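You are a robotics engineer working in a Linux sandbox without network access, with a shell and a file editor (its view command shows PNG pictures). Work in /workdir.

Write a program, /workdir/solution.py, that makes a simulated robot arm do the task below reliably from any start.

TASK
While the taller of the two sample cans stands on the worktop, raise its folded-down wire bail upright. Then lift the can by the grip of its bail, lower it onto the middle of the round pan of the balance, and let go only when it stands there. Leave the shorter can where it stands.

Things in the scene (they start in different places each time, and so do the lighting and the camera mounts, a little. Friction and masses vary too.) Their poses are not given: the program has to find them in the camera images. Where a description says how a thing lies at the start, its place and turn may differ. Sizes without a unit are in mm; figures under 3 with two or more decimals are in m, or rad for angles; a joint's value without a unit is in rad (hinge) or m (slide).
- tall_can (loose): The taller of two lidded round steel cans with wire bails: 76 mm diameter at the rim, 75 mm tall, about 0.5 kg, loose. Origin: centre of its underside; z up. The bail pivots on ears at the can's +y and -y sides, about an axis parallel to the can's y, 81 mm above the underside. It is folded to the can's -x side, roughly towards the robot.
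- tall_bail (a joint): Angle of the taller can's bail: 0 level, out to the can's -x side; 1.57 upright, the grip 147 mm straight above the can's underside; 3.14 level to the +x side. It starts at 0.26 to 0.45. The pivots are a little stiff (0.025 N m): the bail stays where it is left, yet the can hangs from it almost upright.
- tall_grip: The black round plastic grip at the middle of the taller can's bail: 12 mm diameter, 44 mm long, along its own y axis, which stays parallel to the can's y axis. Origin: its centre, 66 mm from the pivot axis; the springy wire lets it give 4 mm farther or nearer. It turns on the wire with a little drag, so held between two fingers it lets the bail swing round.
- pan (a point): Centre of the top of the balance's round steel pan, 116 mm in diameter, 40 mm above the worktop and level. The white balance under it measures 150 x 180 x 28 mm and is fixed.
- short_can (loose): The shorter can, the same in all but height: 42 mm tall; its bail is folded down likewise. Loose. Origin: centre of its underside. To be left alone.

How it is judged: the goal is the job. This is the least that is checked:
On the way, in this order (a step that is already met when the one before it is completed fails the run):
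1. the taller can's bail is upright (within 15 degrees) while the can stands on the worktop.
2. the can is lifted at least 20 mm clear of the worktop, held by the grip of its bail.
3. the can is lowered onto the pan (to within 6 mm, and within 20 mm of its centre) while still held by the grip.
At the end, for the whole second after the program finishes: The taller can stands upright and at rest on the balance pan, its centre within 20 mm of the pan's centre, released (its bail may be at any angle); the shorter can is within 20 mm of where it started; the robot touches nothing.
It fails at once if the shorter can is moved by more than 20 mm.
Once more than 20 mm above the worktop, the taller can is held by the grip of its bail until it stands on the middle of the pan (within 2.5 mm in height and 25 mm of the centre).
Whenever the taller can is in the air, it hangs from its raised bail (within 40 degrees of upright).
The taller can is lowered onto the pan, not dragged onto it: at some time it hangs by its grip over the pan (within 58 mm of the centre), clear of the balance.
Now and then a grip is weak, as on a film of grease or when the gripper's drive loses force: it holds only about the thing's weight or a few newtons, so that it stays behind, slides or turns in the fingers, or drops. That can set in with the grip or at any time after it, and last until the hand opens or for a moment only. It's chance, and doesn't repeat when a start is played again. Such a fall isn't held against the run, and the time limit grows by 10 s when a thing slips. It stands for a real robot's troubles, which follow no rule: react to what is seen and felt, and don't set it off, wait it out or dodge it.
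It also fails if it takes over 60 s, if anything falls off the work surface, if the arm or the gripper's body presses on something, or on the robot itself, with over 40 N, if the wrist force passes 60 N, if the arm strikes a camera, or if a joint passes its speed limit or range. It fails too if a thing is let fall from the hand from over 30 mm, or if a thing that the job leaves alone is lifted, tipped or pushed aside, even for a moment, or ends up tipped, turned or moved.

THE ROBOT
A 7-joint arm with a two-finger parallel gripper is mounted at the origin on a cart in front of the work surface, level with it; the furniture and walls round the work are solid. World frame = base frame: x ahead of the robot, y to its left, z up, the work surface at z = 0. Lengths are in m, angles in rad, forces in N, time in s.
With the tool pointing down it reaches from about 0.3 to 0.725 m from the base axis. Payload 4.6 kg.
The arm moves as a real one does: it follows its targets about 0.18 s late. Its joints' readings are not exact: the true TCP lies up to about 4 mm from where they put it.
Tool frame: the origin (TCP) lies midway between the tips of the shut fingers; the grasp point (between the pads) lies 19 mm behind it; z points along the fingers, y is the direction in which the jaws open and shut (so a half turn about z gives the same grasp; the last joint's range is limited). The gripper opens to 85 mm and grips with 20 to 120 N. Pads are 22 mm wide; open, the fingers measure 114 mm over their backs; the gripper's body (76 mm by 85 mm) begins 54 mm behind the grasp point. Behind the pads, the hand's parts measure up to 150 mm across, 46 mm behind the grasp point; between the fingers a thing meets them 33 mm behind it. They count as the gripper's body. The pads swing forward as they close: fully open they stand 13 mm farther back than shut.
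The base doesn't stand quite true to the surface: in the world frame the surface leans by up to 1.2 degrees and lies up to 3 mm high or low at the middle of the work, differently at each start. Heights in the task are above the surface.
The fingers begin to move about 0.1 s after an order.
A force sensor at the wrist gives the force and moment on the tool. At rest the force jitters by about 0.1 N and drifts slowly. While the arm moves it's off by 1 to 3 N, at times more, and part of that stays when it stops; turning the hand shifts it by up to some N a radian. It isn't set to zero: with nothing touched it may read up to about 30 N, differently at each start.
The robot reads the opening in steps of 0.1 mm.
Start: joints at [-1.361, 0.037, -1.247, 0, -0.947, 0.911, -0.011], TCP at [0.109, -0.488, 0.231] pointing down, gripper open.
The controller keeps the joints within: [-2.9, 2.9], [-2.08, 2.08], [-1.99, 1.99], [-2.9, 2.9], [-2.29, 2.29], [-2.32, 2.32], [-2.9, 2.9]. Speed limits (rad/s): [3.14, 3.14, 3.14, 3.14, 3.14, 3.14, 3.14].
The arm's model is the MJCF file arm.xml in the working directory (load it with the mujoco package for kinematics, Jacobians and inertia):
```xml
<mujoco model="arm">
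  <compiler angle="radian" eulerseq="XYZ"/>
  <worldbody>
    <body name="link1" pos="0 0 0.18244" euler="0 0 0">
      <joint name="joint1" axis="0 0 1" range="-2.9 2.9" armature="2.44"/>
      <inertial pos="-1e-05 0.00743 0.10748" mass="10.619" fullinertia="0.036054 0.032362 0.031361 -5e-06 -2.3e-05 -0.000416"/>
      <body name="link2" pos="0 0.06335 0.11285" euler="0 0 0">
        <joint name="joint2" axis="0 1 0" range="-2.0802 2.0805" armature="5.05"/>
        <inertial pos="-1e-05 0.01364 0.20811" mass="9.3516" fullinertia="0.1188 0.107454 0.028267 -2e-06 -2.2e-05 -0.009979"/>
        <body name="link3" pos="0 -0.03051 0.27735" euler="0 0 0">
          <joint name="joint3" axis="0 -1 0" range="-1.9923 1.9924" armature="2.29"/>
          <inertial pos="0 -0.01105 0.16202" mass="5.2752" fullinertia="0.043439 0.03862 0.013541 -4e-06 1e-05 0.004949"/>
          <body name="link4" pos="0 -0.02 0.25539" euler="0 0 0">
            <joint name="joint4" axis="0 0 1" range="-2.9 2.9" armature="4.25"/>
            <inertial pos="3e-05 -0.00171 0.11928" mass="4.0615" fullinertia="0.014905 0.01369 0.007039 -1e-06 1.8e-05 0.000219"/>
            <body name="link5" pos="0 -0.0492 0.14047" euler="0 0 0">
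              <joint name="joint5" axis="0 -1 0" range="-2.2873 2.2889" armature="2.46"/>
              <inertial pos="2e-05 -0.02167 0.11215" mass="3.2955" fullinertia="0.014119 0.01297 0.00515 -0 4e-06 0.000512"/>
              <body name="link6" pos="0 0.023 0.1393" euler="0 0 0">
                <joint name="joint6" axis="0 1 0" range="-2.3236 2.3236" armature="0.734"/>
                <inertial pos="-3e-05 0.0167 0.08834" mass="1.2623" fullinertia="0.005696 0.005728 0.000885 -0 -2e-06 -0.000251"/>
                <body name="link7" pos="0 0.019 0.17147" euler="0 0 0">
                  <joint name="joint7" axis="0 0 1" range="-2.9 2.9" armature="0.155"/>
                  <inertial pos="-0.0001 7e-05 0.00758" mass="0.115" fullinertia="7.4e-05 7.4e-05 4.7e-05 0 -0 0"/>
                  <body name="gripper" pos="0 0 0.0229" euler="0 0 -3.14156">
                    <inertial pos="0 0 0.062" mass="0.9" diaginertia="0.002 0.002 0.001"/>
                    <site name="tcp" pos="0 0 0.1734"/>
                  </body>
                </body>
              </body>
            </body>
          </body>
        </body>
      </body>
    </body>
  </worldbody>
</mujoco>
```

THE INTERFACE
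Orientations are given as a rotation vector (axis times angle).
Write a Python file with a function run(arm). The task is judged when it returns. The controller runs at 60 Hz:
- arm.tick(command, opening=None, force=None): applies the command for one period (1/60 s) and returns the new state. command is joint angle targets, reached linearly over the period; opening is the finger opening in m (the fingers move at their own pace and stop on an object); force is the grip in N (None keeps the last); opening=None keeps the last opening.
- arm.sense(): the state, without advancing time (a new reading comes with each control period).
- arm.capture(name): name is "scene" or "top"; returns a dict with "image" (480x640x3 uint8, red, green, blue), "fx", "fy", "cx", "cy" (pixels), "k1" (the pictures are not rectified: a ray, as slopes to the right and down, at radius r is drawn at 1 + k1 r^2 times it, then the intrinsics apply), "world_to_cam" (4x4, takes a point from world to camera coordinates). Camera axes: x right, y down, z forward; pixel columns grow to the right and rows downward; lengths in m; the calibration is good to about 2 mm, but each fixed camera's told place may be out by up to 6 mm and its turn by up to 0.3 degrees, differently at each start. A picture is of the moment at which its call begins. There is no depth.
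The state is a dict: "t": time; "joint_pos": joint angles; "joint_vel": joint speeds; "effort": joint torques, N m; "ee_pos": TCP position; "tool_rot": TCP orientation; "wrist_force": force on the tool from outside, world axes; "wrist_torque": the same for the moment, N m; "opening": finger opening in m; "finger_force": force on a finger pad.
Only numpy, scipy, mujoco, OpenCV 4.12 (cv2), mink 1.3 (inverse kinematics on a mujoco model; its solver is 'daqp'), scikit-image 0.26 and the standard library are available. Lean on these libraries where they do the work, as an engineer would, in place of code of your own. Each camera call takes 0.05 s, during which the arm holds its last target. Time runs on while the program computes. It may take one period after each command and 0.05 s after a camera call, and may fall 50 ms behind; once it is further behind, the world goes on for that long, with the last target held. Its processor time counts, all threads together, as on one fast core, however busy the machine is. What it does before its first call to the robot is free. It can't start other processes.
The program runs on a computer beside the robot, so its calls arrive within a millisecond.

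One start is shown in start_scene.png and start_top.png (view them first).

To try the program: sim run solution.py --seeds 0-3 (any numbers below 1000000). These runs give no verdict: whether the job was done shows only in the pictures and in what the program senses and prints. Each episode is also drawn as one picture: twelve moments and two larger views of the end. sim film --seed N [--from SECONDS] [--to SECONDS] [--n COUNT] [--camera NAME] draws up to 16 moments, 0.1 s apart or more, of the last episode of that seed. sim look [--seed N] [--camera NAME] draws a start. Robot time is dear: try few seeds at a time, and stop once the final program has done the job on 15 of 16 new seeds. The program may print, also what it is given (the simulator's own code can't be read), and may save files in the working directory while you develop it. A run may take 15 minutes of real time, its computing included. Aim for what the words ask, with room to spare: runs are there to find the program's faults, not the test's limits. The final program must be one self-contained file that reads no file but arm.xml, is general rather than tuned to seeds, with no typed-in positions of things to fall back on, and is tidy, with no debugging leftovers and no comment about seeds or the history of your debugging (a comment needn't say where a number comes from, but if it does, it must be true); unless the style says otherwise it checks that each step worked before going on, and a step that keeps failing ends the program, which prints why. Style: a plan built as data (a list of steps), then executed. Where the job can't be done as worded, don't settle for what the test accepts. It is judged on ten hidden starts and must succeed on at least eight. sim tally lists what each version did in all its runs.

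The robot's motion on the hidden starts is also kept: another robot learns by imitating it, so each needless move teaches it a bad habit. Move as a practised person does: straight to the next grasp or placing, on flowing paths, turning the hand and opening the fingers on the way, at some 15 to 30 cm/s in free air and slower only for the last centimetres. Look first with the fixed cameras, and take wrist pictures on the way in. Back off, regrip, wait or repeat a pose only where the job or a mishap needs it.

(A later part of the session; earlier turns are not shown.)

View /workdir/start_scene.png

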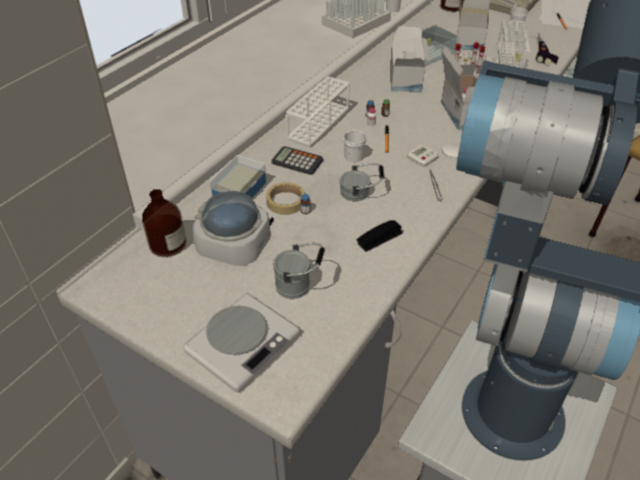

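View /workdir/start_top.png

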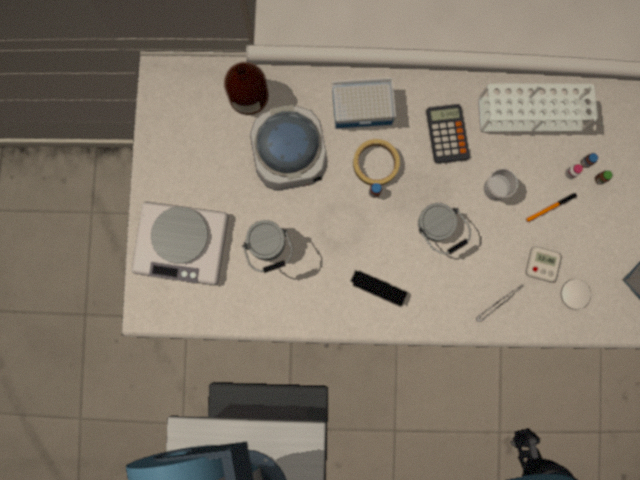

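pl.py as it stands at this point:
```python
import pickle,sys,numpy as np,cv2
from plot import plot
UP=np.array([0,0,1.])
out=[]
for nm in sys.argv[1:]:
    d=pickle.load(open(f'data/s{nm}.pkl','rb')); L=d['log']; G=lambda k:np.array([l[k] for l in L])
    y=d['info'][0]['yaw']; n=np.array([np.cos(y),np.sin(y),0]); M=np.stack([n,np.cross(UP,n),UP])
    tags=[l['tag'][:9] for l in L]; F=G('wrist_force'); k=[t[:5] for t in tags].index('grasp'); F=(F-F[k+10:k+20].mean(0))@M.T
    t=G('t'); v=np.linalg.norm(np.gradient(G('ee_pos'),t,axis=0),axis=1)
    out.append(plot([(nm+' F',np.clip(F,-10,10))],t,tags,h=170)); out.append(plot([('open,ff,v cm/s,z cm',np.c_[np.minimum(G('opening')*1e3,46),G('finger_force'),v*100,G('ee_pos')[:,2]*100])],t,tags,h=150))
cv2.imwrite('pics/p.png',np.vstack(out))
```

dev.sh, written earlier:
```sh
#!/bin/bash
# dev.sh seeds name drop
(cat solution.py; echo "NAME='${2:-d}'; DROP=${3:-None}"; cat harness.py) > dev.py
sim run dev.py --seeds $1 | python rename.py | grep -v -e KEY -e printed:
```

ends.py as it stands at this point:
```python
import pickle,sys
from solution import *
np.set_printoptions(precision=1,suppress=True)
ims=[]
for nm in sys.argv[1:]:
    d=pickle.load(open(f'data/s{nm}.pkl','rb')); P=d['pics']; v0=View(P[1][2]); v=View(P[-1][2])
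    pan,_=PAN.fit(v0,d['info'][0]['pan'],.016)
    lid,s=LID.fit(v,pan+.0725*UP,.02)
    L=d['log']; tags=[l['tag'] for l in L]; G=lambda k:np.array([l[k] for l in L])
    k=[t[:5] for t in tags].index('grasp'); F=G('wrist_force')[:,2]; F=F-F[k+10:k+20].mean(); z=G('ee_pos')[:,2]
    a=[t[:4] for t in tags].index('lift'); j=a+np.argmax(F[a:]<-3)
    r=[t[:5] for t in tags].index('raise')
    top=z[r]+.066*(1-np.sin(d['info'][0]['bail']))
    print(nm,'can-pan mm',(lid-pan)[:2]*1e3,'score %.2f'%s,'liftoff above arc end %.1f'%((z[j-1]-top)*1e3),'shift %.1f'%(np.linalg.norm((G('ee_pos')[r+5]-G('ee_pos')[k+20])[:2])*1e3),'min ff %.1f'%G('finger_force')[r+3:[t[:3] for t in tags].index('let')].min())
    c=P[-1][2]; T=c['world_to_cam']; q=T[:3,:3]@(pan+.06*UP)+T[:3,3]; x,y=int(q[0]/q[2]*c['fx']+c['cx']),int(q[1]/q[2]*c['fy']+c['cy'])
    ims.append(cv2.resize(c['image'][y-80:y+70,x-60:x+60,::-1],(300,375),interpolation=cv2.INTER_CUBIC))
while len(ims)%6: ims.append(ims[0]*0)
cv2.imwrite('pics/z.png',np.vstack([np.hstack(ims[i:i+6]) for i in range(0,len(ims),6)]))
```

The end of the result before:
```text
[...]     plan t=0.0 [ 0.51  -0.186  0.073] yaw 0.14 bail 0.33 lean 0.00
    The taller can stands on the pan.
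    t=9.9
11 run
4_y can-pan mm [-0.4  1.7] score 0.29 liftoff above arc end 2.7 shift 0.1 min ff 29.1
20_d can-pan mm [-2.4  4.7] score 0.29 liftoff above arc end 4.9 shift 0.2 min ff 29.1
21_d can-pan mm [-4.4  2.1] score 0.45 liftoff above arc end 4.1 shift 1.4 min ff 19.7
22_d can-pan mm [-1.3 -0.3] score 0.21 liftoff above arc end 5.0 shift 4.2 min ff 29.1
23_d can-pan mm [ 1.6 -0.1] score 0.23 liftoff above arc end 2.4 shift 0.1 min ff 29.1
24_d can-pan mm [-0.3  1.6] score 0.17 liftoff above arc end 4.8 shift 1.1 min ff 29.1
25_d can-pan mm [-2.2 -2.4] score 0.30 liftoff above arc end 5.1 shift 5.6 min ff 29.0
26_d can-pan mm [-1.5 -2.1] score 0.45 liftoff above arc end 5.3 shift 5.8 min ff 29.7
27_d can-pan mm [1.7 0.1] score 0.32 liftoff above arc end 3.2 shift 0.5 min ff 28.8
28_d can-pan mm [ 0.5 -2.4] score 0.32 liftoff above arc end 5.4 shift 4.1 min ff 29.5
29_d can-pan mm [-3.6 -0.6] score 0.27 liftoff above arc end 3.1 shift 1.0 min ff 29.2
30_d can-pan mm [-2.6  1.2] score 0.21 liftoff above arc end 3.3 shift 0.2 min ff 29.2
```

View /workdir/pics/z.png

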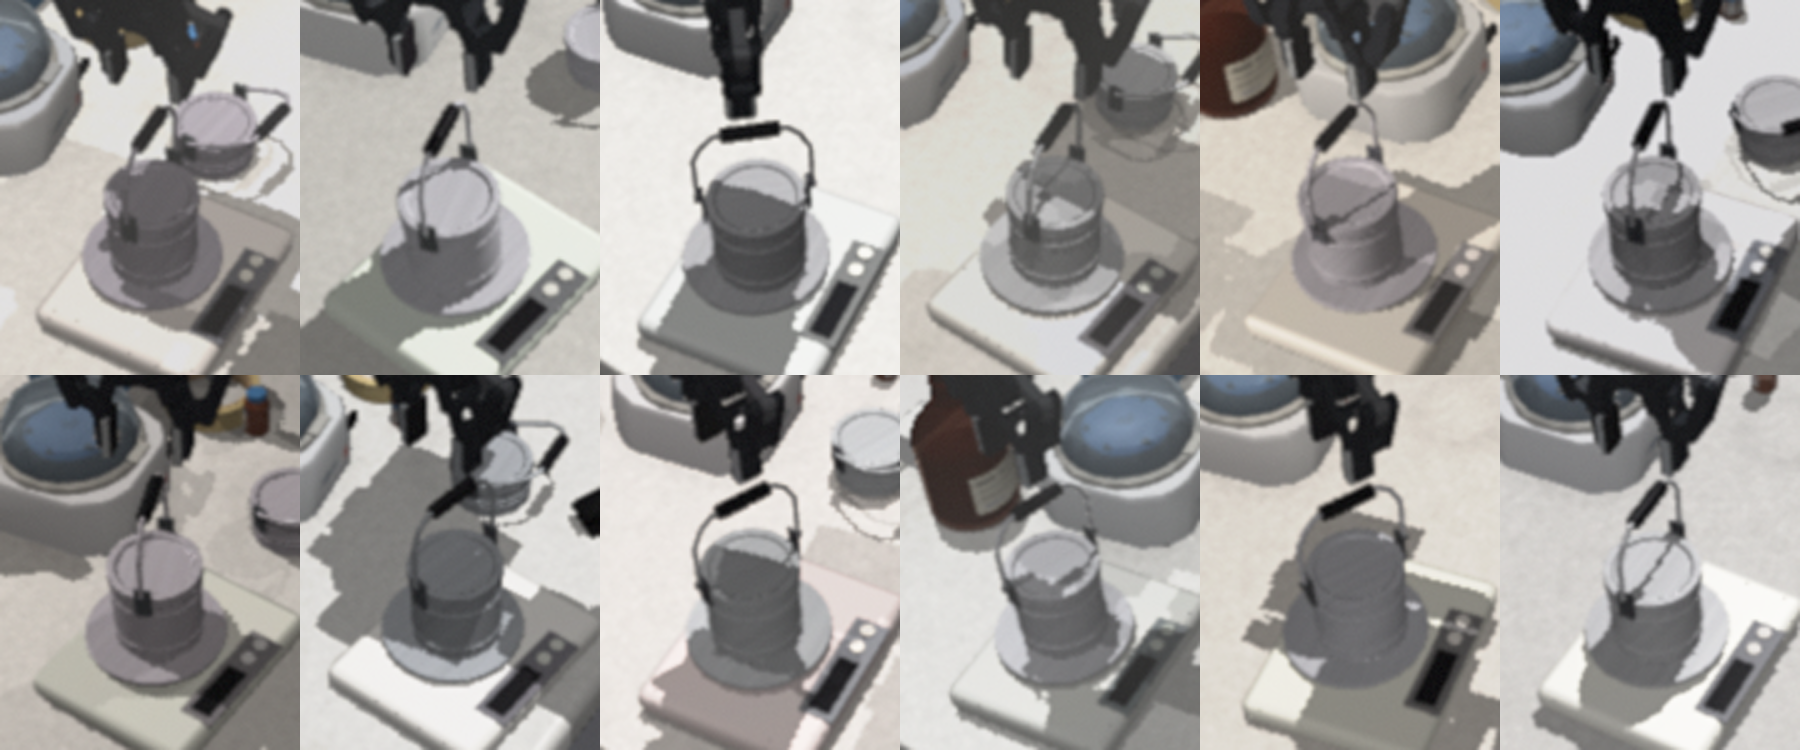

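```bash
cd /workdir; python pl.py 21_d 26_d 22_d; cat solution.py
```

View /workdir/pics/p.png

```text
"""Raise the bail of the taller can, carry the can by its grip and stand it on the balance.

The fixed cameras locate the cans and the pan, `build_plan` turns that into a list of steps,
and `run` executes the list. The cameras are only good to about a centimetre, so the hand
centres itself on the grip by touch and finds the top of the pan by the loss of weight.
"""
from collections import deque
from dataclasses import dataclass, field, replace
from typing import Callable

import cv2
import mink
import mujoco
import numpy as np
from skimage.feature import peak_local_max

cv2.setNumThreads(1)

# The things (m, rad). A can's "lid" is the centre of the dark groove that runs round its lid;
# the groove's radius and depth are estimated from the cameras' pictures.
CAN_RADIUS = 0.038
GROOVE_RADIUS, GROOVE_DEPTH = 0.0307, 0.0025
TALL_LID, SHORT_LID = 0.075 - GROOVE_DEPTH, 0.042 - GROOVE_DEPTH
PIVOT_RISE = 0.006 + GROOVE_DEPTH
BAIL_RADIUS, BAIL_GIVE = 0.066, 0.004
BAIL_FOLDED = 0.26, 0.45
GRIP_RADIUS, GRIP_LENGTH = 0.006, 0.044
PAN_RADIUS, PAN_HEIGHT = 0.058, 0.040
HANG_LENGTH = 0.11          # from the grip down to the middle of the hanging can

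# The robot.
DT = 1 / 60
ARM_LAG = 0.18
PAD_DEPTH = 0.019           # grasp point behind the TCP
WRIST_RANGE = 2.75          # the part of the last joint's range that plans may use
GRIP_FORCE = 30.0
APPROACH_OPENING = 0.044
FEEL_SPEED = 0.035          # rate at which the opening shrinks until a pad touches
TOUCH_SPEED = 0.028         # the arm stops from this speed within the give of the wire
FORCE_LIMIT = 20.0
LEAST_WEIGHT = 2.0          # any less on the wrist and the can is not hanging from it
MAX_ATTEMPTS = 4

UP = np.array([0.0, 0.0, 1.0])


class Failure(Exception):
    """The job cannot go on."""


class Mishap(Exception):
    """A step failed with nothing hanging from the hand, so the job can be taken up again."""


class Slip(Mishap):
    """The fingers reached the grip but did not hold it."""


def unit(v):
    return v / np.linalg.norm(v, axis=-1, keepdims=True)


def heading(yaw):
    return np.stack([np.cos(yaw), np.sin(yaw), np.zeros_like(yaw)], axis=-1)


def azimuth(p):
    return np.arctan2(p[1], p[0])


def grip_centre(lid, yaw, bail, lean=0.0):
    """Where the grip is; all arguments may be arrays. `lean` tips the can towards its +y."""
    up = np.cos(lean)[..., None] * UP + np.sin(lean)[..., None] * heading(yaw + np.pi / 2)
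    spoke = np.sin(bail)[..., None] * up - np.cos(bail)[..., None] * heading(yaw)
    return lid + PIVOT_RISE * up + BAIL_RADIUS * spoke


@dataclass
class Can:
    lid: np.ndarray
    yaw: float
    bail: float
    lean: float = 0.0

    def grip(self, bail=None):
        return grip_centre(self.lid, self.yaw, self.bail if bail is None else bail, self.lean)


# ---------------------------------------------------------------------------- seeing

class View:
    """One camera's picture as log brightness, sampled at world points."""

    def __init__(self, shot):
        self.intrinsics = [float(shot[key]) for key in ("fx", "fy", "cx", "cy", "k1")]
        self.world_to_cam = np.asarray(shot["world_to_cam"])[:3]
        self.position = -self.world_to_cam[:, :3].T @ self.world_to_cam[:, 3]
        self.image = np.log(cv2.transform(np.float32(shot["image"]), np.full((1, 3), 1 / 3)) + 20)

    def sample(self, points):
        fx, fy, cx, cy, k1 = self.intrinsics
        flat = np.float32(points).reshape(len(points), -1, 3)
        x, y, z = cv2.split(cv2.transform(flat, self.world_to_cam))
        x, y = x / z, y / z
        stretch = 1 + k1 * (x * x + y * y)
        return cv2.remap(self.image, fx * x * stretch + cx, fy * y * stretch + cy, cv2.INTER_CUBIC,
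                         borderMode=cv2.BORDER_REPLICATE).reshape(points.shape[:-1])

    def at_height(self, point, z):
        """The point at height z that this camera sees in line with `point`."""
        ray = point - self.position
        return self.position + ray * (z - self.position[2]) / ray[2]


@dataclass(frozen=True)
class Disc:
    """A level, plain disc, perhaps with a dark groove inside its edge."""
    radius: float
    edge_slope: float       # change of log brightness per mm that counts as an edge
    groove: float = 0.0

    def scores(self, view, corner, shape, step):
        """How well the disc fits (up to 1) with its centre at each node of a level grid."""
        n, mm = int((self.radius + 0.004) / step), 0.001 / step
        xs, ys = (corner[k] + step * np.arange(-n, shape[k] + n) for k in (0, 1))
        nodes = np.stack(np.broadcast_arrays(xs[:, None], ys[None, :], corner[2]), axis=-1)
        image = cv2.GaussianBlur(view.sample(nodes), (0, 0), 1.2 * mm)
        row, col = np.mgrid[-n:n + 1, -n:n + 1] * step
        r, twice = np.hypot(row, col), 2 * np.arctan2(row, col)

        def correlate(values, kernel):
            return cv2.matchTemplate(values, np.float32(kernel), cv2.TM_CCORR)

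        def radial(cos2, sin2, radius):
            """Agreement, round a circle, of a doubled-angle direction field with the radii."""
            ring = np.maximum(1 - np.abs(r - radius) / 0.0024, 0)
            ring /= ring.sum()
            return correlate(cos2, ring * np.cos(twice)) + correlate(sin2, ring * np.sin(twice))

        dx, dy = (cv2.Sobel(image, -1, *order) * (mm / 8) for order in ((1, 0), (0, 1)))
        energy = dx * dx + dy * dy
        norm = energy + self.edge_slope ** 2
        score = radial((dx * dx - dy * dy) / norm, 2 * dx * dy / norm, self.radius)
        if self.groove:
            dxx, dyy, dxy = (cv2.Sobel(image, -1, *order) * (mm * mm / 4)
                             for order in ((2, 0), (0, 2), (1, 1)))
            valley = (dxx + dyy > 0) / (np.hypot(dxx - dyy, 2 * dxy) + 0.004)
            score = (score + 2 * radial((dxx - dyy) * valley, 2 * dxy * valley, self.groove)) / 3
        inside = r < (self.groove or self.radius) - 0.007
        return score * (1 - correlate(energy / (energy + 0.015 ** 2), inside / inside.sum()))

    def search(self, view, z, count):
        """The likeliest centres at height z in front of the robot and within its reach."""
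        step = 0.002
        corner = np.array([0.28, -0.62, z])
        score = self.scores(view, corner, (round(0.44 / step), round(1.24 / step)), step)
        peaks = peak_local_max(score, min_distance=15, num_peaks=count, threshold_abs=0.1,
                               exclude_border=False)
        return [corner + step * np.append(peak, 0) for peak in peaks]

    def fit(self, view, guess, reach, step=0.001):
        """The best centre within `reach` of a guess, and its score."""
        n = round(reach / step) + 1
        corner = guess - step * np.array([n, n, 0])
        score = self.scores(view, corner, (2 * n + 1, 2 * n + 1), step)
        window = score[1:-1, 1:-1]
        i, j = np.add(np.unravel_index(window.argmax(), window.shape), 1)
        di, dj = (np.clip(0.5 * (a - c) / min(a - 2 * b + c, -1e-6), -1, 1)
                  for a, b, c in (score[i - 1:i + 2, j], score[i, j - 1:j + 2]))
        return corner + step * np.array([i + di, j + dj, 0]), float(score[i, j])


PAN = Disc(PAN_RADIUS, 0.004)
LID = Disc(CAN_RADIUS, 0.01, GROOVE_RADIUS)


def grip_scores(view, lid, yaw, bail, lean=0.0):
    """How well (0 to 1) an evenly dark bar shows at the grip of each of an array of cans."""
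    centre = grip_centre(lid, yaw, bail, lean)
    axis = np.cos(lean)[..., None] * heading(yaw + np.pi / 2) - np.sin(lean)[..., None] * UP
    ray = unit(centre - view.position)
    across = np.cross(axis, ray)
    sine = np.linalg.norm(across, axis=-1, keepdims=True)
    cap = GRIP_RADIUS * np.abs(np.sum(axis * ray, axis=-1, keepdims=True)) / sine

    def at(along, aside):
        along, aside = np.broadcast_arrays(along, aside)
        return view.sample(centre[..., None, :] + along[..., None] * axis[..., None, :]
                           + aside[..., None] * (across / sine)[..., None, :])

    length, width, gap = np.linspace(-0.018, 0.018, 7), np.linspace(-0.003, 0.003, 3), 0.0022
    end = GRIP_LENGTH / 2 + cap
    steps = []
    for side in (-1, 1):
        steps.append(at(length, side * (GRIP_RADIUS + gap)) - at(length, side * (GRIP_RADIUS - gap)))
        steps.append(at(side * (end + gap), width) - at(side * (end - gap), width))
    outline = np.tanh(np.concatenate(steps, axis=-1) / 0.6).mean(axis=-1)
    return np.maximum(outline - 0.5 * np.ptp(at(length, 0.0), axis=-1), 0)


@dataclass
class Layout:
    tall: Can
    short: Can | None
    pan: np.ndarray
    parallax: np.ndarray    # scene camera's idea of a place less the top camera's


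def find_pan(top, scene):
    """The centre of the pan and the cameras' disagreement about it."""
    fits = []
    for guess in PAN.search(scene, PAN_HEIGHT, 2):
        in_scene, scene_score = PAN.fit(scene, guess, 0.004, 0.002)
        in_top, top_score = PAN.fit(top, in_scene, 0.026, 0.002)
        fits.append((scene_score + top_score, (in_scene + in_top) / 2, in_scene - in_top))
    if not fits or max(fit[0] for fit in fits) < 0.9:
        raise Mishap("the pan of the balance was not found in the pictures")
    return max(fits, key=lambda fit: fit[0])[1:]


def find_lids(top, scene, parallax):
    """Lids, best first: the height of each, and the points at which the two cameras see it."""
    z = (TALL_LID + SHORT_LID) / 2
    lids = []
    for guess in LID.search(top, z, 4):
        in_top, top_score = LID.fit(top, guess, 0.003)
        in_scene, scene_score = LID.fit(scene, in_top + parallax, 0.045, 0.0015)
        if min(top_score, scene_score) > 0.12:
            miss = in_scene - in_top - parallax
            closing = (top.at_height(in_top, z + 1) - in_top
                       - scene.at_height(in_scene, z + 1) + in_scene)
            height = z + miss @ closing / (closing @ closing)
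            lids.append((top_score + scene_score, height, (in_top, in_scene)))
    return [lid[1:] for lid in sorted(lids, key=lambda lid: -lid[0])]


def fit_folded_can(views, seen_at, z):
    """The can with its lid at height z whose folded bail fits the pictures, or None. Each
    camera works from the lid as it sees it itself, which cancels its calibration error."""
    lids = [LID.fit(view, view.at_height(p, z), 0.002)[0] for view, p in zip(views, seen_at)]
    yaws, bails = np.arange(-1.4, 1.4, 0.05), np.linspace(*BAIL_FOLDED, 6)
    for _ in range(2):
        yaw, bail = np.meshgrid(yaws, bails, indexing="ij")
        scores = [grip_scores(view, lid, yaw, bail) for view, lid in zip(views, lids)]
        total = sum(scores) - 4 * (bail - np.mean(BAIL_FOLDED)) ** 2
        best = np.unravel_index(total.argmax(), total.shape)
        yaws, bails = (angle[best] + np.linspace(-0.04, 0.04, 13) for angle in (yaw, bail))
    if max(score[best] for score in scores) < 0.4:
        return None
    return Can(np.mean(lids, axis=0), yaw[best], bail[best])


def find_layout(views):
    """Find the pan and the two cans as they start. The higher lid is the taller can's."""
    pan, parallax = find_pan(*views)
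    found = []
    for height, seen_at in find_lids(*views, parallax):
        z = min((TALL_LID, SHORT_LID), key=lambda z: abs(z - height))
        if len(found) < 2 and (can := fit_folded_can(views, seen_at, z)):
            found.append((height, seen_at, can))
    found.sort(key=lambda item: -item[0])
    if len(found) == 2 and found[0][0] - found[1][0] > 0.015:
        tall, short = fit_folded_can(views, found[0][1], TALL_LID), found[1][2]
    else:
        tall, short = next((can for _, _, can in found if can.lid[2] == TALL_LID), None), None
    if tall is None:
        raise Mishap("the taller can was not found in the pictures")
    return Layout(tall, short, pan, parallax)


def find_fallen_can(views, layout, near):
    """Find the taller can after a mishap, standing or leaning, with its bail at any angle.
    The top camera gives the lid and the grip's place over it, the scene camera their height."""
    top, scene = views
    yaw, bail, lean = np.meshgrid(np.arange(-1.6, 1.6, 0.08), np.arange(0.1, 3.1, 0.05),
                                  np.arange(-0.48, 0.5, 0.06), indexing="ij")
    heights, slop = np.meshgrid(np.arange(0.064, 0.126, 0.002), np.linspace(-0.006, 0.006, 9))
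    fits = []
    for guess in LID.search(top, TALL_LID + PAN_HEIGHT / 2, 5):
        if np.linalg.norm((guess - near)[:2]) > 0.25:
            continue
        lid, lid_score = LID.fit(top, guess, 0.003)
        scores = grip_scores(top, lid, yaw, bail, lean)
        sideways = unit(np.cross(UP, lid - scene.position))
        lids = top.at_height(lid, heights[..., None]) + layout.parallax
        on_short = layout.short and np.linalg.norm((lid - layout.short.lid)[:2]) < 0.03
        possible = heights > (0.1 if on_short else 0.0)
        for peak in map(tuple, peak_local_max(scores, 3, num_peaks=3, exclude_border=False)):
            angles = yaw[peak], bail[peak], lean[peak]
            side_scores = possible * grip_scores(scene, lids + slop[..., None] * sideways, *angles)
            best = np.unravel_index(side_scores.argmax(), side_scores.shape)
            if min(scores[peak], side_scores[best]) > 0.3:
                fits.append((lid_score + scores[peak] + side_scores[best],
                             Can(lids[best] - layout.parallax / 2, *angles)))
    if not fits:
        raise Mishap("the taller can was not found standing with its grip in sight")
    return max(fits, key=lambda fit: fit[0])[1]


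# ---------------------------------------------------------------------------- moving

def as_pose(position, yaw=0.0, roll=0.0):
    """A pose of the hand, or a change of it: the TCP's place with the tool pointing down, the
    heading of the jaws, and a roll about the line between the pads."""
    return np.array([*position, yaw, roll])


@dataclass
class Motion:
    """A change of the hand's pose along a curve. It speeds up and slows down smoothly, so
    motions that overlap in time add up to one flowing path."""
    curve: Callable         # share of the way, 0 to 1 -> change of pose so far
    speed: float
    ramp: float             # time taken to reach that speed

    def __post_init__(self):
        points = [self.curve(u) * [1, 1, 1, 0, HANG_LENGTH] for u in np.linspace(0, 1, 20)]
        cruise = max(np.linalg.norm(np.diff(points, axis=0), axis=1).sum() / self.speed, DT)
        self.ramp = min(self.ramp, np.sqrt(cruise * self.ramp))
        self.duration = max(cruise, self.ramp) + self.ramp

    def at(self, t):
        def covered(t):
            t, ramping = max(t, 0.0), np.clip(t, 0, self.ramp)
            return t - (ramping + self.ramp / np.pi * np.sin(np.pi * ramping / self.ramp)) / 2

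        span = self.duration - self.ramp
        return self.curve((covered(t) - covered(t - span)) / span)


def straight(shift, speed, ramp):
    return Motion(lambda u: u * as_pose(shift), speed, ramp)


def swing(start, end, speed, ramp):
    """From pose to pose round the robot's base."""
< truncated lines 337-366 >
        hand = self.joints.get_transform_frame_to_world("tcp", "site")
        self.pose = as_pose(hand.translation(), azimuth(hand.rotation().as_matrix()[:, 1]))
        self.home = self.pose.copy()
        self.wrist_zero = self.state["joint_pos"][6] + self.pose[3] - azimuth(self.pose)
        self.origin = self.pose.copy()      # the pose to which the running motions add
        self.motions = []                   # (motion, clock at its start)
        self.clock = 0.0
        self.opening = None
        self.tare()
        self.weight = 0.0
        self.felt_offset = np.zeros(3)      # where the grip was felt less where it was seen

    def look(self):
        shots = [self.arm.capture(name) for name in ("top", "scene")]
        return [View(shot) for shot in shots]

    def wrist_angle(self, position, yaw):
        return self.wrist_zero + azimuth(position) - yaw

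    def begin(self, motion):
        self.motions.append((motion, self.clock))

    def time_left(self):
        return max((start + m.duration - self.clock for m, start in self.motions), default=0.0)

    def goal(self):
        return self.origin + sum(m.curve(1.0) for m, _ in self.motions)

    def hold(self, pose):
        self.origin, self.motions = pose.copy(), []

    def tick(self):
        self.clock += DT
        self.pose = self.origin + sum(m.at(self.clock - start) for m, start in self.motions)
        if self.time_left() <= 0:
            self.hold(self.pose)
        jaws = heading(self.pose[3])
        down = np.sin(self.pose[4]) * np.cross(UP, jaws) - np.cos(self.pose[4]) * UP
        turn = mink.SO3.from_matrix(np.column_stack([np.cross(jaws, down), jaws, down]))
        tcp = self.pose[:3] + PAD_DEPTH * (UP + down)
        self.hand_task.set_target(mink.SE3.from_rotation_and_translation(turn, tcp))
        for _ in range(2):
            change = mink.solve_ik(self.joints, [self.hand_task, self.posture_task], 1.0, "daqp",
                                   damping=1e-3, limits=self.limits)
            self.joints.integrate_inplace(change, 1.0)
        self.state = self.arm.tick(self.joints.q, self.opening, GRIP_FORCE)
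        self.history.append(self.state)

    def wait(self, seconds, until=lambda: False):
        """Let time run; True if the condition ended the wait."""
        for _ in range(round(seconds / DT)):
            self.tick()
            if until():
                return True
        return False

    def brake(self, seconds=0.25):
        """Give up the running motions and slow to a stop."""
        before = self.pose.copy()
        self.tick()
        stride = self.pose - before
        for share in np.linspace(1, 0, round(seconds / DT)):
            self.hold(self.pose + share * stride)
            self.tick()

    def mean(self, key, ticks):
        return np.mean([state[key] for state in list(self.history)[-ticks:]], axis=0)

    def tare(self):
        self.zero_force = self.mean("wrist_force", 8)
        self.zero_moment = self.mean("wrist_torque", 8)

    def force(self, ticks=3):
        return self.mean("wrist_force", ticks) - self.zero_force

    def moment(self, ticks):
        return self.mean("wrist_torque", ticks) - self.zero_moment

    def load(self, ticks):
        return -self.force(ticks)[2]

    def holds_grip(self):
        return (GRIP_RADIUS < self.state["opening"] < 2 * GRIP_RADIUS + 0.003
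                and self.mean("finger_force", 4) > 0.2)

    def grips_firmly(self):
        return self.state["finger_force"] > 0.6 * GRIP_FORCE


# ---------------------------------------------------------------------------- steps

def expect_free(robot):
    if np.linalg.norm(robot.force()) > FORCE_LIMIT:
        raise Mishap("the hand ran into something")


def expect_grip(robot):
    if not robot.holds_grip():
        raise Slip("the grip slipped out of the fingers")


def expect_hanging(robot):
    expect_grip(robot)
    if np.linalg.norm(robot.force()) > FORCE_LIMIT:
        raise Failure("the can is caught on something")
    robot.weight += 0.05 * (robot.load(1) - robot.weight)


def move(robot, motion, expect, overlap=0.0, opening=None):
    """Play a motion, checking all the way, and hand over `overlap` seconds before it ends."""
    if opening is not None:
        robot.opening = opening
    robot.begin(motion)
    while robot.time_left() > overlap:
        robot.tick()
        expect(robot)


def feel_for_grip(robot):
    """Close gently until a pad touches. Returns how far the grip lies from midway between them."""
    opening = None
    for _ in range(round((APPROACH_OPENING / FEEL_SPEED + 0.3) / DT)):
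        if robot.state["finger_force"] > 0.12 or robot.state["opening"] < GRIP_RADIUS:
            break
        if robot.state["finger_force"] < 0.01:
            opening = robot.state["opening"]
            robot.tare()
        robot.opening = max(robot.opening - FEEL_SPEED * DT, 0.0)
        robot.tick()
    if opening is None or robot.state["finger_force"] <= 0.12:
        raise Mishap("the grip is not between the fingers")
    jaws = heading(robot.pose[3])
    side = np.sign(np.cross(UP, robot.moment(1)) @ jaws)
    return side * max(opening / 2 - GRIP_RADIUS, 0.0) * jaws


def grasp(robot):
    """Centre the hand on the grip, so that closing does not shove the bail, and squeeze."""
    offset = feel_for_grip(robot)
    if np.linalg.norm(offset) > 0.0015:
        goal = robot.pose[:3] + offset
        robot.felt_offset += offset
        robot.begin(straight(offset, 0.05, 0.15))
        for _ in range(round((robot.time_left() + ARM_LAG / 2) / DT)):
            robot.tick()
            to_go = abs((goal - robot.state["ee_pos"]) @ unit(offset))
            robot.opening = min(robot.opening, 2 * (GRIP_RADIUS + to_go))
    robot.opening = 0.0
    if not robot.wait(0.4, until=robot.grips_firmly):
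        raise Slip("the fingers do not grip firmly")
    if not robot.holds_grip():
        raise Mishap("what the fingers closed on is not the grip")


def raise_bail(robot, can, motion, overlap):
    """Follow the arc, giving way along the bail whenever the wire runs out of spring."""
    pivot = robot.pose[:3] + can.lid + PIVOT_RISE * UP - can.grip()

    def give_way(robot):
        expect_grip(robot)
        spoke = unit(robot.state["ee_pos"] - pivot)
        strain = robot.force() @ spoke
        if abs(strain) > 1.5 * FORCE_LIMIT:
            raise Mishap("the bail does not turn")
        if abs(strain) > 2.5:
            robot.origin[:3] += np.sign(strain) * TOUCH_SPEED * DT * spoke

    move(robot, motion, give_way, overlap)


def lift(robot, motion, overlap):
    """Rise until the can must be well off its support, and weigh it."""
    if not robot.grips_firmly():
        raise Slip("the fingers have gone slack")
    clear = robot.pose[2] + 0.030
    move(robot, motion, expect_grip, overlap)
    robot.wait(1.0, until=lambda: robot.state["ee_pos"][2] > clear or not robot.holds_grip())
    expect_grip(robot)
    robot.weight = robot.load(6)
    if robot.weight < LEAST_WEIGHT:
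        raise Slip("the can stayed behind")


def level_can(robot):
    """A can picked up leaning stays so in the fingers: roll the hand until it hangs plumb."""
    robot.wait(ARM_LAG + 0.25)
    expect_grip(robot)
    lever = robot.moment(10) @ heading(robot.pose[3]) / robot.load(10)
    roll = as_pose(np.zeros(3), roll=np.arcsin(np.clip(lever / HANG_LENGTH, -0.5, 0.5)))
    move(robot, Motion(lambda u: u * roll, 0.05, 0.5), expect_hanging)


def set_down(robot, descent, slack):
    """Come down briskly, then slowly through the last `slack` until the pan takes the weight."""
    def borne(ticks):
        expect_grip(robot)
        return robot.load(ticks) < 0.4 * robot.weight

    expected = robot.pose[2] + descent.curve(1.0)[2] - slack
    robot.begin(descent)
    touched = robot.wait(descent.duration - 0.3, until=lambda: borne(3))
    for _ in range(MAX_ATTEMPTS):
        if not touched:
            robot.begin(straight((expected - slack - robot.goal()[2]) * UP, TOUCH_SPEED, 0.3))
            if not robot.wait(robot.time_left() + ARM_LAG, until=lambda: borne(3)):
                break
        rest = robot.goal()
        rest[2] = robot.state["ee_pos"][2] - BAIL_GIVE / 2
        robot.hold(rest)
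        robot.wait(ARM_LAG + 0.1, until=lambda: not robot.holds_grip())
        if borne(6):
            if rest[2] > expected + slack + PAD_DEPTH:
                raise Mishap("the can rests on something higher than the pan")
            return
        touched = False
    raise Failure("the can did not come to rest on the pan")


def release(robot, gap):
    robot.weight, robot.opening = 0.0, APPROACH_OPENING
    if not robot.wait(1.0, until=lambda: robot.state["opening"] > gap):
        raise Failure("the fingers do not open")


def confirm_clear(robot):
    robot.wait(ARM_LAG + 0.1)
    if robot.state["finger_force"] > 0.1 or robot.load(6) > LEAST_WEIGHT:
        raise Failure("the hand is still touching the can")


@dataclass
class Step:
    name: str
    action: Callable
    args: dict = field(default_factory=dict)
    stays: Can | None = None    # how the can is left, where known, if the grip slips in this step


# ---------------------------------------------------------------------------- planning

def jaw_heading(robot, can, pan):
    """The grasp across the grip that needs least turning and suits the wrist all the way."""
    nearest = can.yaw + np.pi * np.round((robot.pose[3] - can.yaw) / np.pi)

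    def cost(yaw):
        wrist = max(abs(robot.wrist_angle(p, yaw)) for p in (can.grip(), can.lid, pan))
        return wrist > WRIST_RANGE, abs(yaw - robot.pose[3])
    return min(nearest + np.pi * np.array([-1, 0, 1]), key=cost)


def carry_height(can, short, pan):
    """Height for the can's underside that clears the pan, and the other can if it is near."""
    if short is not None:
        way = (pan - can.lid)[:2]
        aside = (short.lid - can.lid)[:2]
        nearest = np.clip(aside @ way / (way @ way), 0, 1) * way
        if np.linalg.norm(aside - nearest) > CAN_RADIUS + BAIL_RADIUS + 0.025:
            return PAN_HEIGHT + 0.035
    return SHORT_LID + PIVOT_RISE + BAIL_RADIUS * np.sin(BAIL_FOLDED[1]) + GRIP_RADIUS + 0.025


def approach_steps(robot, can, pan):
    """Bring the open fingers round the grip: straight down if the hand is already over it."""
    tcp = can.grip() + robot.felt_offset - PAD_DEPTH * UP
    tcp[2] = max(tcp[2], can.lid[2] + GROOVE_DEPTH + 0.009)
    descent = tcp - robot.pose[:3]
    steps = []
    if np.linalg.norm(descent[:2]) > 0.02:
        descent = -0.075 * UP
        above = as_pose(tcp - descent, jaw_heading(robot, can, pan))
        steps.append(Step("swing over the grip", move, dict(
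            motion=swing(robot.pose.copy(), above, 0.29, 0.6), expect=expect_free,
            overlap=0.6, opening=APPROACH_OPENING)))
    return steps + [Step("lower the fingers round the grip", move, dict(
        motion=straight(descent, 0.14, 0.55), expect=expect_free))]


def build_plan(robot, layout):
    """The steps from the hand's present pose to the can standing on the pan. Motions after the
    grasp are relative, so what the fingers learn by touch corrects them all."""
    can, pan = layout.tall, layout.pan
    raised = replace(can, bail=np.pi / 2)
    support = can.lid[2] - TALL_LID
    height = carry_height(can, layout.short, pan)
    leaning = abs(can.lean) > 0.05
    slack = 0.020
    return approach_steps(robot, can, pan) + [
        Step("grasp the grip", grasp, stays=can),
        Step("raise the bail", raise_bail, dict(
            can=can, motion=bail_arc(can, 0.12, 0.4), overlap=0.15)),
        Step("lift the can", lift, dict(
            motion=straight((height - support + BAIL_GIVE) * UP, 0.17, 0.5), overlap=0.4),
            stays=raised),
        Step("carry the can over the pan", move, dict(
            motion=straight((pan - raised.grip()) * [1, 1, 0], 0.27, 0.9), expect=expect_hanging,
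            overlap=0.0 if leaning else 0.45)),
        *([Step("level the can", level_can)] if leaning else []),
        Step("stand the can on the pan", set_down, dict(
            descent=straight((PAN_HEIGHT + slack - height) * UP, 0.11, 0.45), slack=slack)),
        Step("let go", release, dict(gap=0.025)),
        Step("draw the hand away", move, dict(
            motion=straight(0.06 * UP, 0.17, 0.35), expect=expect_free)),
        Step("check that the hand is clear", confirm_clear),
    ]


def stand_aside_plan(robot):
    """Rise clear of any bail and turn the arm out of the cameras' view of this place."""
    start = robot.pose.copy()
    rise = max(robot.home[2] - start[2], 0.0)
    start[2] += rise
    turn = max(-1.0, azimuth(robot.home) - azimuth(start))
    aside = np.hypot(*robot.home[:2]) * heading(azimuth(start) + turn) + start[2] * UP
    return [
        Step("rise", move, dict(
            motion=straight(rise * UP, 0.2, 0.4), expect=expect_free, overlap=0.3)),
        Step("move out of the cameras' view", move, dict(
            motion=swing(start, as_pose(aside, start[3] + turn), 0.3, 0.5), expect=expect_free)),
    ]


def execute(robot, plan):
    """Carry out the steps in turn. Returns None, or the step that had a mishap and the mishap."""
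    for step in plan:
        try:
            step.action(robot, **step.args)
        except Mishap as mishap:
            print(f"Mishap in '{step.name}': {mishap}.")
            return step, mishap
        except Failure as failure:
            raise Failure(f"in '{step.name}', {failure}") from None
    return None


def persist(robot, find):
    """Find something in the cameras' pictures, looking again if that fails."""
    for _ in range(3):
        try:
            return find(robot.look())
        except Mishap as mishap:
            reason = mishap
        robot.wait(0.3)
    raise Failure(reason)


def recover(robot, layout, step, mishap):
    """Stop, open the hand and work out where the can is now."""
    place = robot.state["ee_pos"]
    robot.opening = APPROACH_OPENING
    robot.brake()
    release(robot, APPROACH_OPENING - 0.004)
    if isinstance(mishap, Slip) and step.stays:
        return step.stays
    if execute(robot, stand_aside_plan(robot)):
        raise Failure("the arm cannot get out of the cameras' view")
    robot.wait(ARM_LAG)
    return persist(robot, lambda views: find_fallen_can(views, layout, place))


def run(arm):
    robot = Robot(arm)
    try:
        layout = persist(robot, find_layout)
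        for attempt in range(1, MAX_ATTEMPTS + 1):
            trouble = execute(robot, build_plan(robot, layout))
            if trouble is None:
                print("The taller can stands on the pan.")
                return
            if attempt < MAX_ATTEMPTS:
                layout.tall = recover(robot, layout, *trouble)
        raise Failure(f"still no success after {MAX_ATTEMPTS} attempts")
    except Failure as failure:
        robot.brake()
        print(f"Stopped: {failure}.")
```

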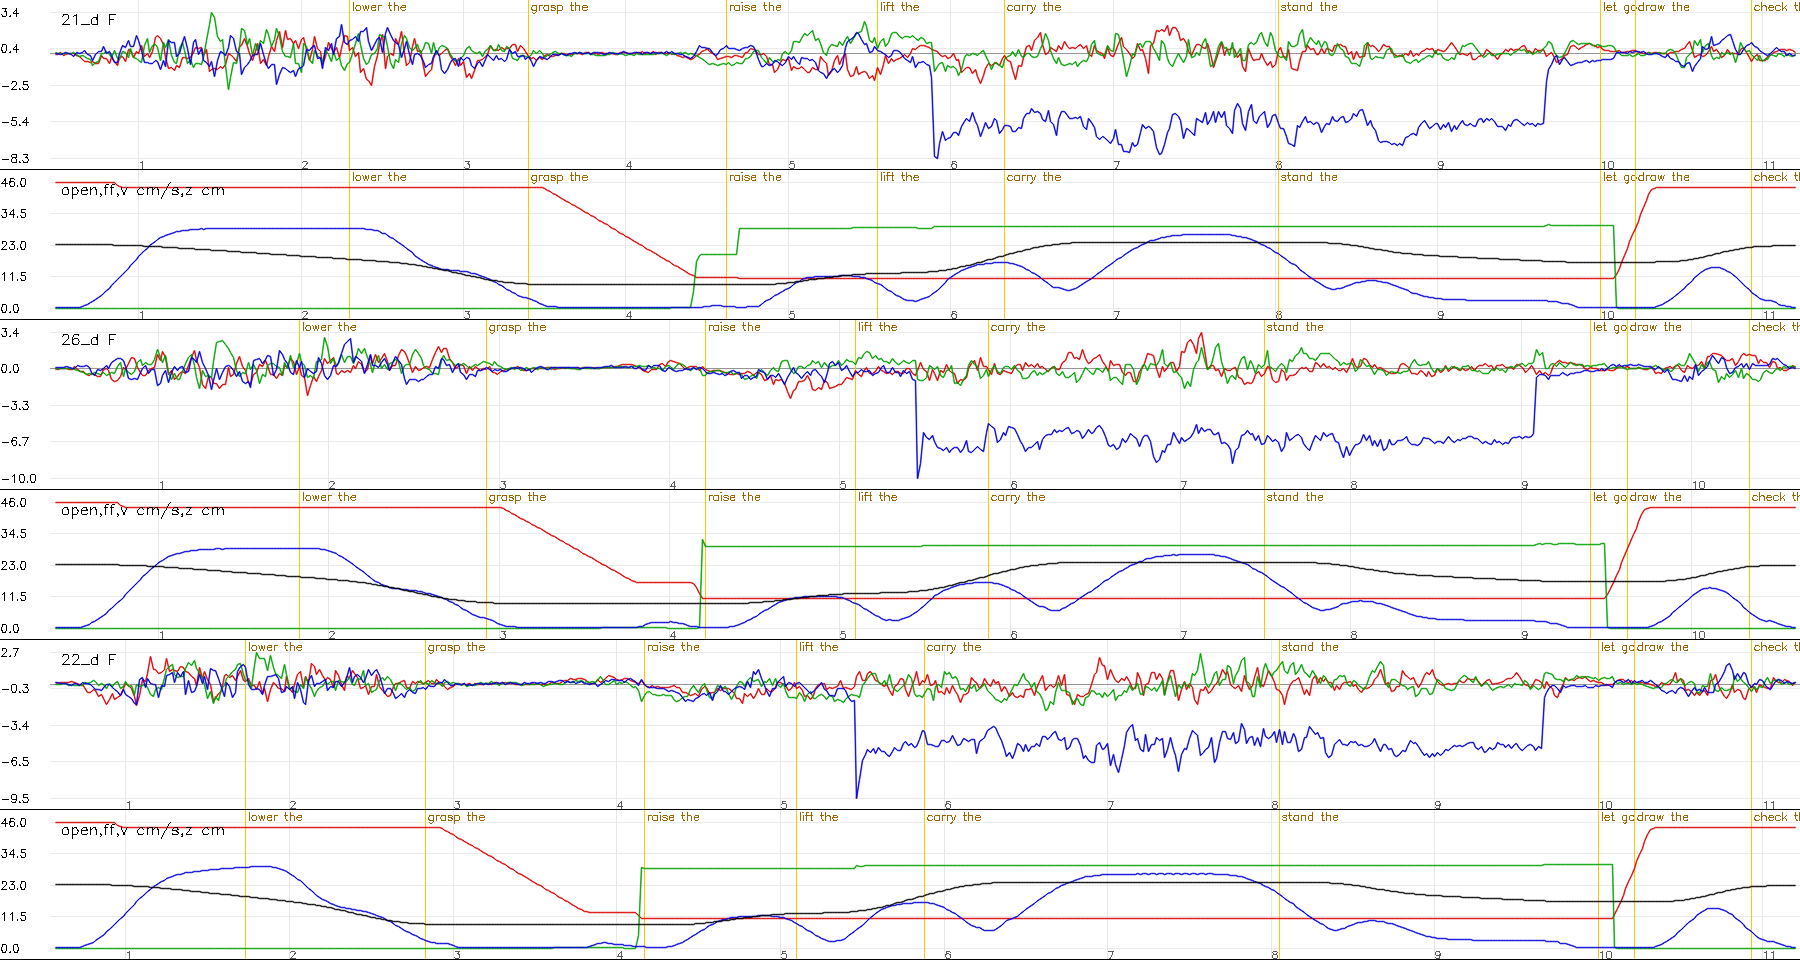

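```bash
cd /workdir; python - <<'E'
s=open('solution.py').read()
def rep(a,b):
    global s
    assert s.count(a)==1,a
    s=s.replace(a,b)
rep("expected = robot.pose[2] + descent","expected = robot.goal()[2] + descent")
rep("if np.linalg.norm(offset) > 0.0015:","if np.linalg.norm(offset) > BAIL_GIVE / 2:")
rep("""        steps.append(at(length, side * (GRIP_RADIUS + gap)) - at(length, side * (GRIP_RADIUS - gap)))
""","""        edge = side * GRIP_RADIUS
        steps.append(at(length, edge + side * gap) - at(length, edge - side * gap))
""")
rep("""def release(robot, gap):
""","""def release(robot, gap):
    \"\"\"Open the hand, and go on as soon as the fingers are `gap` apart.\"\"\"
""")
open('solution.py','w').write(s)
E
awk 'length>100{print FNR": "length}' solution.py
cat > t9.py <<'E'
import pickle
from solution import *
for nm in list(range(16))+[f'{i}_d' for i in range(20,31)]:
    d=pickle.load(open(f'data/s{nm}.pkl','rb')); vs=top,sc=[View(d['top']),View(d['scene'])] if 'top' in d else [View(p[2]) for p in d['pics'][:2]]
    o=[]
    for g in PAN.search(sc,.04,2):
        a,s1=PAN.fit(sc,g,.004,.002); o.append('%.2f'%(s1+PAN.fit(top,a,.026,.002)[1]))
    pan,par=find_pan(*vs); z=.056; l=[]
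    for g in LID.search(top,z,4):
        a,s1=LID.fit(top,g,.003); b,s2=LID.fit(sc,a+par,.045,.0015); l.append('%.2f/%.2f'%(s1,s2))
    h=[]
    for hh,at in find_lids(*vs,par):
        zz=min((TALL_LID,SHORT_LID),key=lambda z:abs(z-hh)); c=fit_folded_can(vs,at,zz)
        if c:
            lids=[LID.fit(v,v.at_height(p,zz),.002)[0] for v,p in zip(vs,at)]; h.append('%.0f(%.2f,%.2f)'%(hh*1e3,*[grip_scores(v,p,np.array([c.yaw]),np.array([c.bail]))[0] for v,p in zip(vs,lids)]))
        else: h.append('-')
    print(nm,o,np.round(par[:2]*1e3),*l,'|',*h)
E
python t9.py; ./dev.sh 8-9 x "{.485:('lift',.5),.457:('carry',.55)}" | grep -v drawn; python ends.py 8_x 9_x
```

```text
0 ['1.57', '1.09'] [-11.  -6.] 0.62/0.47 0.56/0.34 0.43/0.30 0.29/0.22 | 70(0.71,0.65) 31(0.68,0.60) - -
1 ['1.67', '1.16'] [ 5. -1.] 0.62/0.44 0.58/0.49 0.41/0.29 0.17/0.21 | 41(0.71,0.71) 75(0.69,0.58) - -
2 ['1.66', '1.11'] [-13.   9.] 0.58/0.35 0.54/0.30 0.45/0.30 0.33/0.16 | 67(0.58,0.51) 40(0.67,0.55) - -
3 ['1.67', '0.56'] [5. 9.] 0.62/0.51 0.54/0.46 0.40/0.30 0.23/0.17 | 74(0.70,0.69) 42(0.73,0.73) - -
4 ['1.44', '1.07'] [ 2. -5.] 0.62/0.48 0.58/0.47 0.43/0.33 0.21/0.20 | 79(0.73,0.63) 42(0.78,0.61) - -
5 ['1.45', '0.55'] [ 8. -4.] 0.61/0.50 0.60/0.46 0.46/0.31 0.20/0.16 | 68(0.70,0.69) 35(0.75,0.82) - -
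6 ['1.41', '0.96'] [4. 2.] 0.60/0.50 0.60/0.42 0.41/0.31 0.21/0.23 | 78(0.68,0.69) 42(0.71,0.65) - -
7 ['1.62', '1.12'] [-4.  1.] 0.62/0.41 0.61/0.53 0.43/0.32 0.23/0.15 | 36(0.72,0.67) 61(0.61,0.38) - -
8 ['1.44', '0.59'] [10. -4.] 0.68/0.45 0.59/0.35 0.42/0.30 0.24/0.23 | 71(0.80,0.66) 39(0.77,0.60) - -
9 ['1.58', '1.07'] [-15.   3.] 0.64/0.49 0.56/0.42 0.41/0.30 0.19/0.20 | 75(0.73,0.59) 40(0.70,0.53) - -
10 ['1.70', '1.06'] [-0. -2.] 0.63/0.46 0.55/0.33 0.44/0.31 0.20/0.15 | 72(0.72,0.66) 38(0.70,0.63) - -
11 ['1.66', '1.18'] [3. 4.] 0.55/0.33 0.46/0.24 0.34/0.23 0.19/0.08 | 76(0.68,0.65) 44(0.70,0.67) -
12 ['1.55', '0.66'] [ 1. -8.] 0.69/0.45 0.68/0.47 0.43/0.32 0.20/0.23 | 41(0.73,0.57) 81(0.64,0.62) - -
13 ['1.67', '0.99'] [-5. -4.] 0.68/0.46 0.58/0.43 0.39/0.29 0.21/0.16 | 73(0.66,0.68) 38(0.73,0.71) - -
14 ['1.72', '1.04'] [2. 2.] 0.64/0.37 0.58/0.40 0.46/0.32 0.24/0.20 | 76(0.74,0.64) 42(0.79,0.57) - -
15 ['1.40', '1.03'] [-4. -6.] 0.64/0.39 0.45/0.31 0.47/0.37 0.16/0.24 | 65(0.69,0.78) 24(0.67,0.64) - -
20_d ['1.44', '0.61'] [-0.  3.] 0.42/0.36 0.41/0.32 0.32/0.29 0.21/0.27 | 82(0.63,0.69) 47(0.75,0.51) 34(0.00,0.40) -
21_d ['1.64', '0.84'] [-2. -9.] 0.67/0.52 0.61/0.48 0.44/0.27 0.20/0.21 | 76(0.61,0.76) 42(0.67,0.74) - -
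22_d ['1.49', '1.17'] [-10.  12.] 0.59/0.44 0.60/0.44 0.41/0.30 0.25/0.26 | 43(0.82,0.63) 75(0.73,0.60) - -
23_d ['1.58', '1.19'] [-4.  4.] 0.37/0.31 0.37/0.38 0.29/0.19 0.23/0.24 | 42(0.78,0.60) 82(0.68,0.59) - -
24_d ['1.30', '0.51'] [  8. -10.] 0.57/0.45 0.53/0.38 0.43/0.30 0.23/0.21 | 67(0.72,0.55) 34(0.74,0.72) - -
25_d ['1.56', '1.14'] [-8.  3.] 0.39/0.37 0.41/0.34 0.31/0.22 0.21/0.22 | 44(0.62,0.68) 77(0.57,0.59) - -
26_d ['1.65', '1.12'] [ 1. 13.] 0.67/0.45 0.54/0.43 0.40/0.31 0.26/0.22 | 75(0.67,0.66) 42(0.68,0.62) - -
27_d ['1.55', '1.05'] [-4.  5.] 0.58/0.49 0.55/0.47 0.41/0.29 0.16/0.22 | 65(0.59,0.69) 37(0.76,0.60) - -
28_d ['1.49', '1.15'] [-5. -0.] 0.73/0.44 0.61/0.41 0.41/0.30 0.20/0.23 | 71(0.76,0.64) 34(0.77,0.66) - -
29_d ['1.65', '0.91'] [11. -4.] 0.56/0.41 0.55/0.38 0.43/0.33 0.23/0.21 | 79(0.69,0.81) 52(0.61,0.59) - -
30_d ['1.50', '0.65'] [9. 6.] 0.49/0.43 0.46/0.26 0.52/0.37 0.19/0.22 | 76(0.78,0.65) 45(0.72,0.71) - 38(0.42,0.01)
seed 8: ran (12.56 s, 1.04 s of it while the program computed)
  peaks (forces smoothed over 0.04 s; joint_speed as a share of its limit): {'wrist_N': 5.76, 'joint_speed': 0.19}
    plan t=0.0 [ 0.471 -0.102  0.073] yaw 0.39 bail 0.30 lean 0.00
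    TEST DROP ('lift', 0.5)
    Mishap in 'carry the can over the pan': the grip slipped out of the fingers.
    Stopped: the taller can was not found standing with its grip in sight.
    t=11.2
seed 9: ran (21.42 s, 0.67 s of it while the program computed)
  peaks (forces smoothed over 0.04 s; joint_speed as a share of its limit): {'wrist_N': 6.44, 'joint_speed': 0.19}
    plan t=0.0 [ 0.479 -0.244  0.073] yaw 0.29 bail 0.42 lean 0.00
    TEST DROP ('carry', 0.55)
    Mishap in 'carry the can over the pan': the grip slipped out of the fingers.
    plan t=9.0 [ 0.437 -0.201  0.074] yaw 0.56 bail 1.95 lean -0.18
    The taller can stands on the pan.
    t=20.0
2 run
Traceback (most recent call last):
  File "/workdir/ends.py", line 14, in <module>
    print(nm,'can-pan mm',(lid-pan)[:2]*1e3,'score %.2f'%s,'liftoff above arc end %.1f'%((z[j-1]-top)*1e3),'shift %.1f'%(np.linalg.norm((G('ee_pos')[r+5]-G('ee_pos')[k+20])[:2])*1e3),'min ff %.1f'%G('finger_force')[r+3:[t[:3] for t in tags].index('let')].min())
                                                                                                                                                                                                                           ~~~~~~~~~~~~~~~~~~~~~~~~~~~^^^^^^^
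ValueError: 'let' is not in list
```

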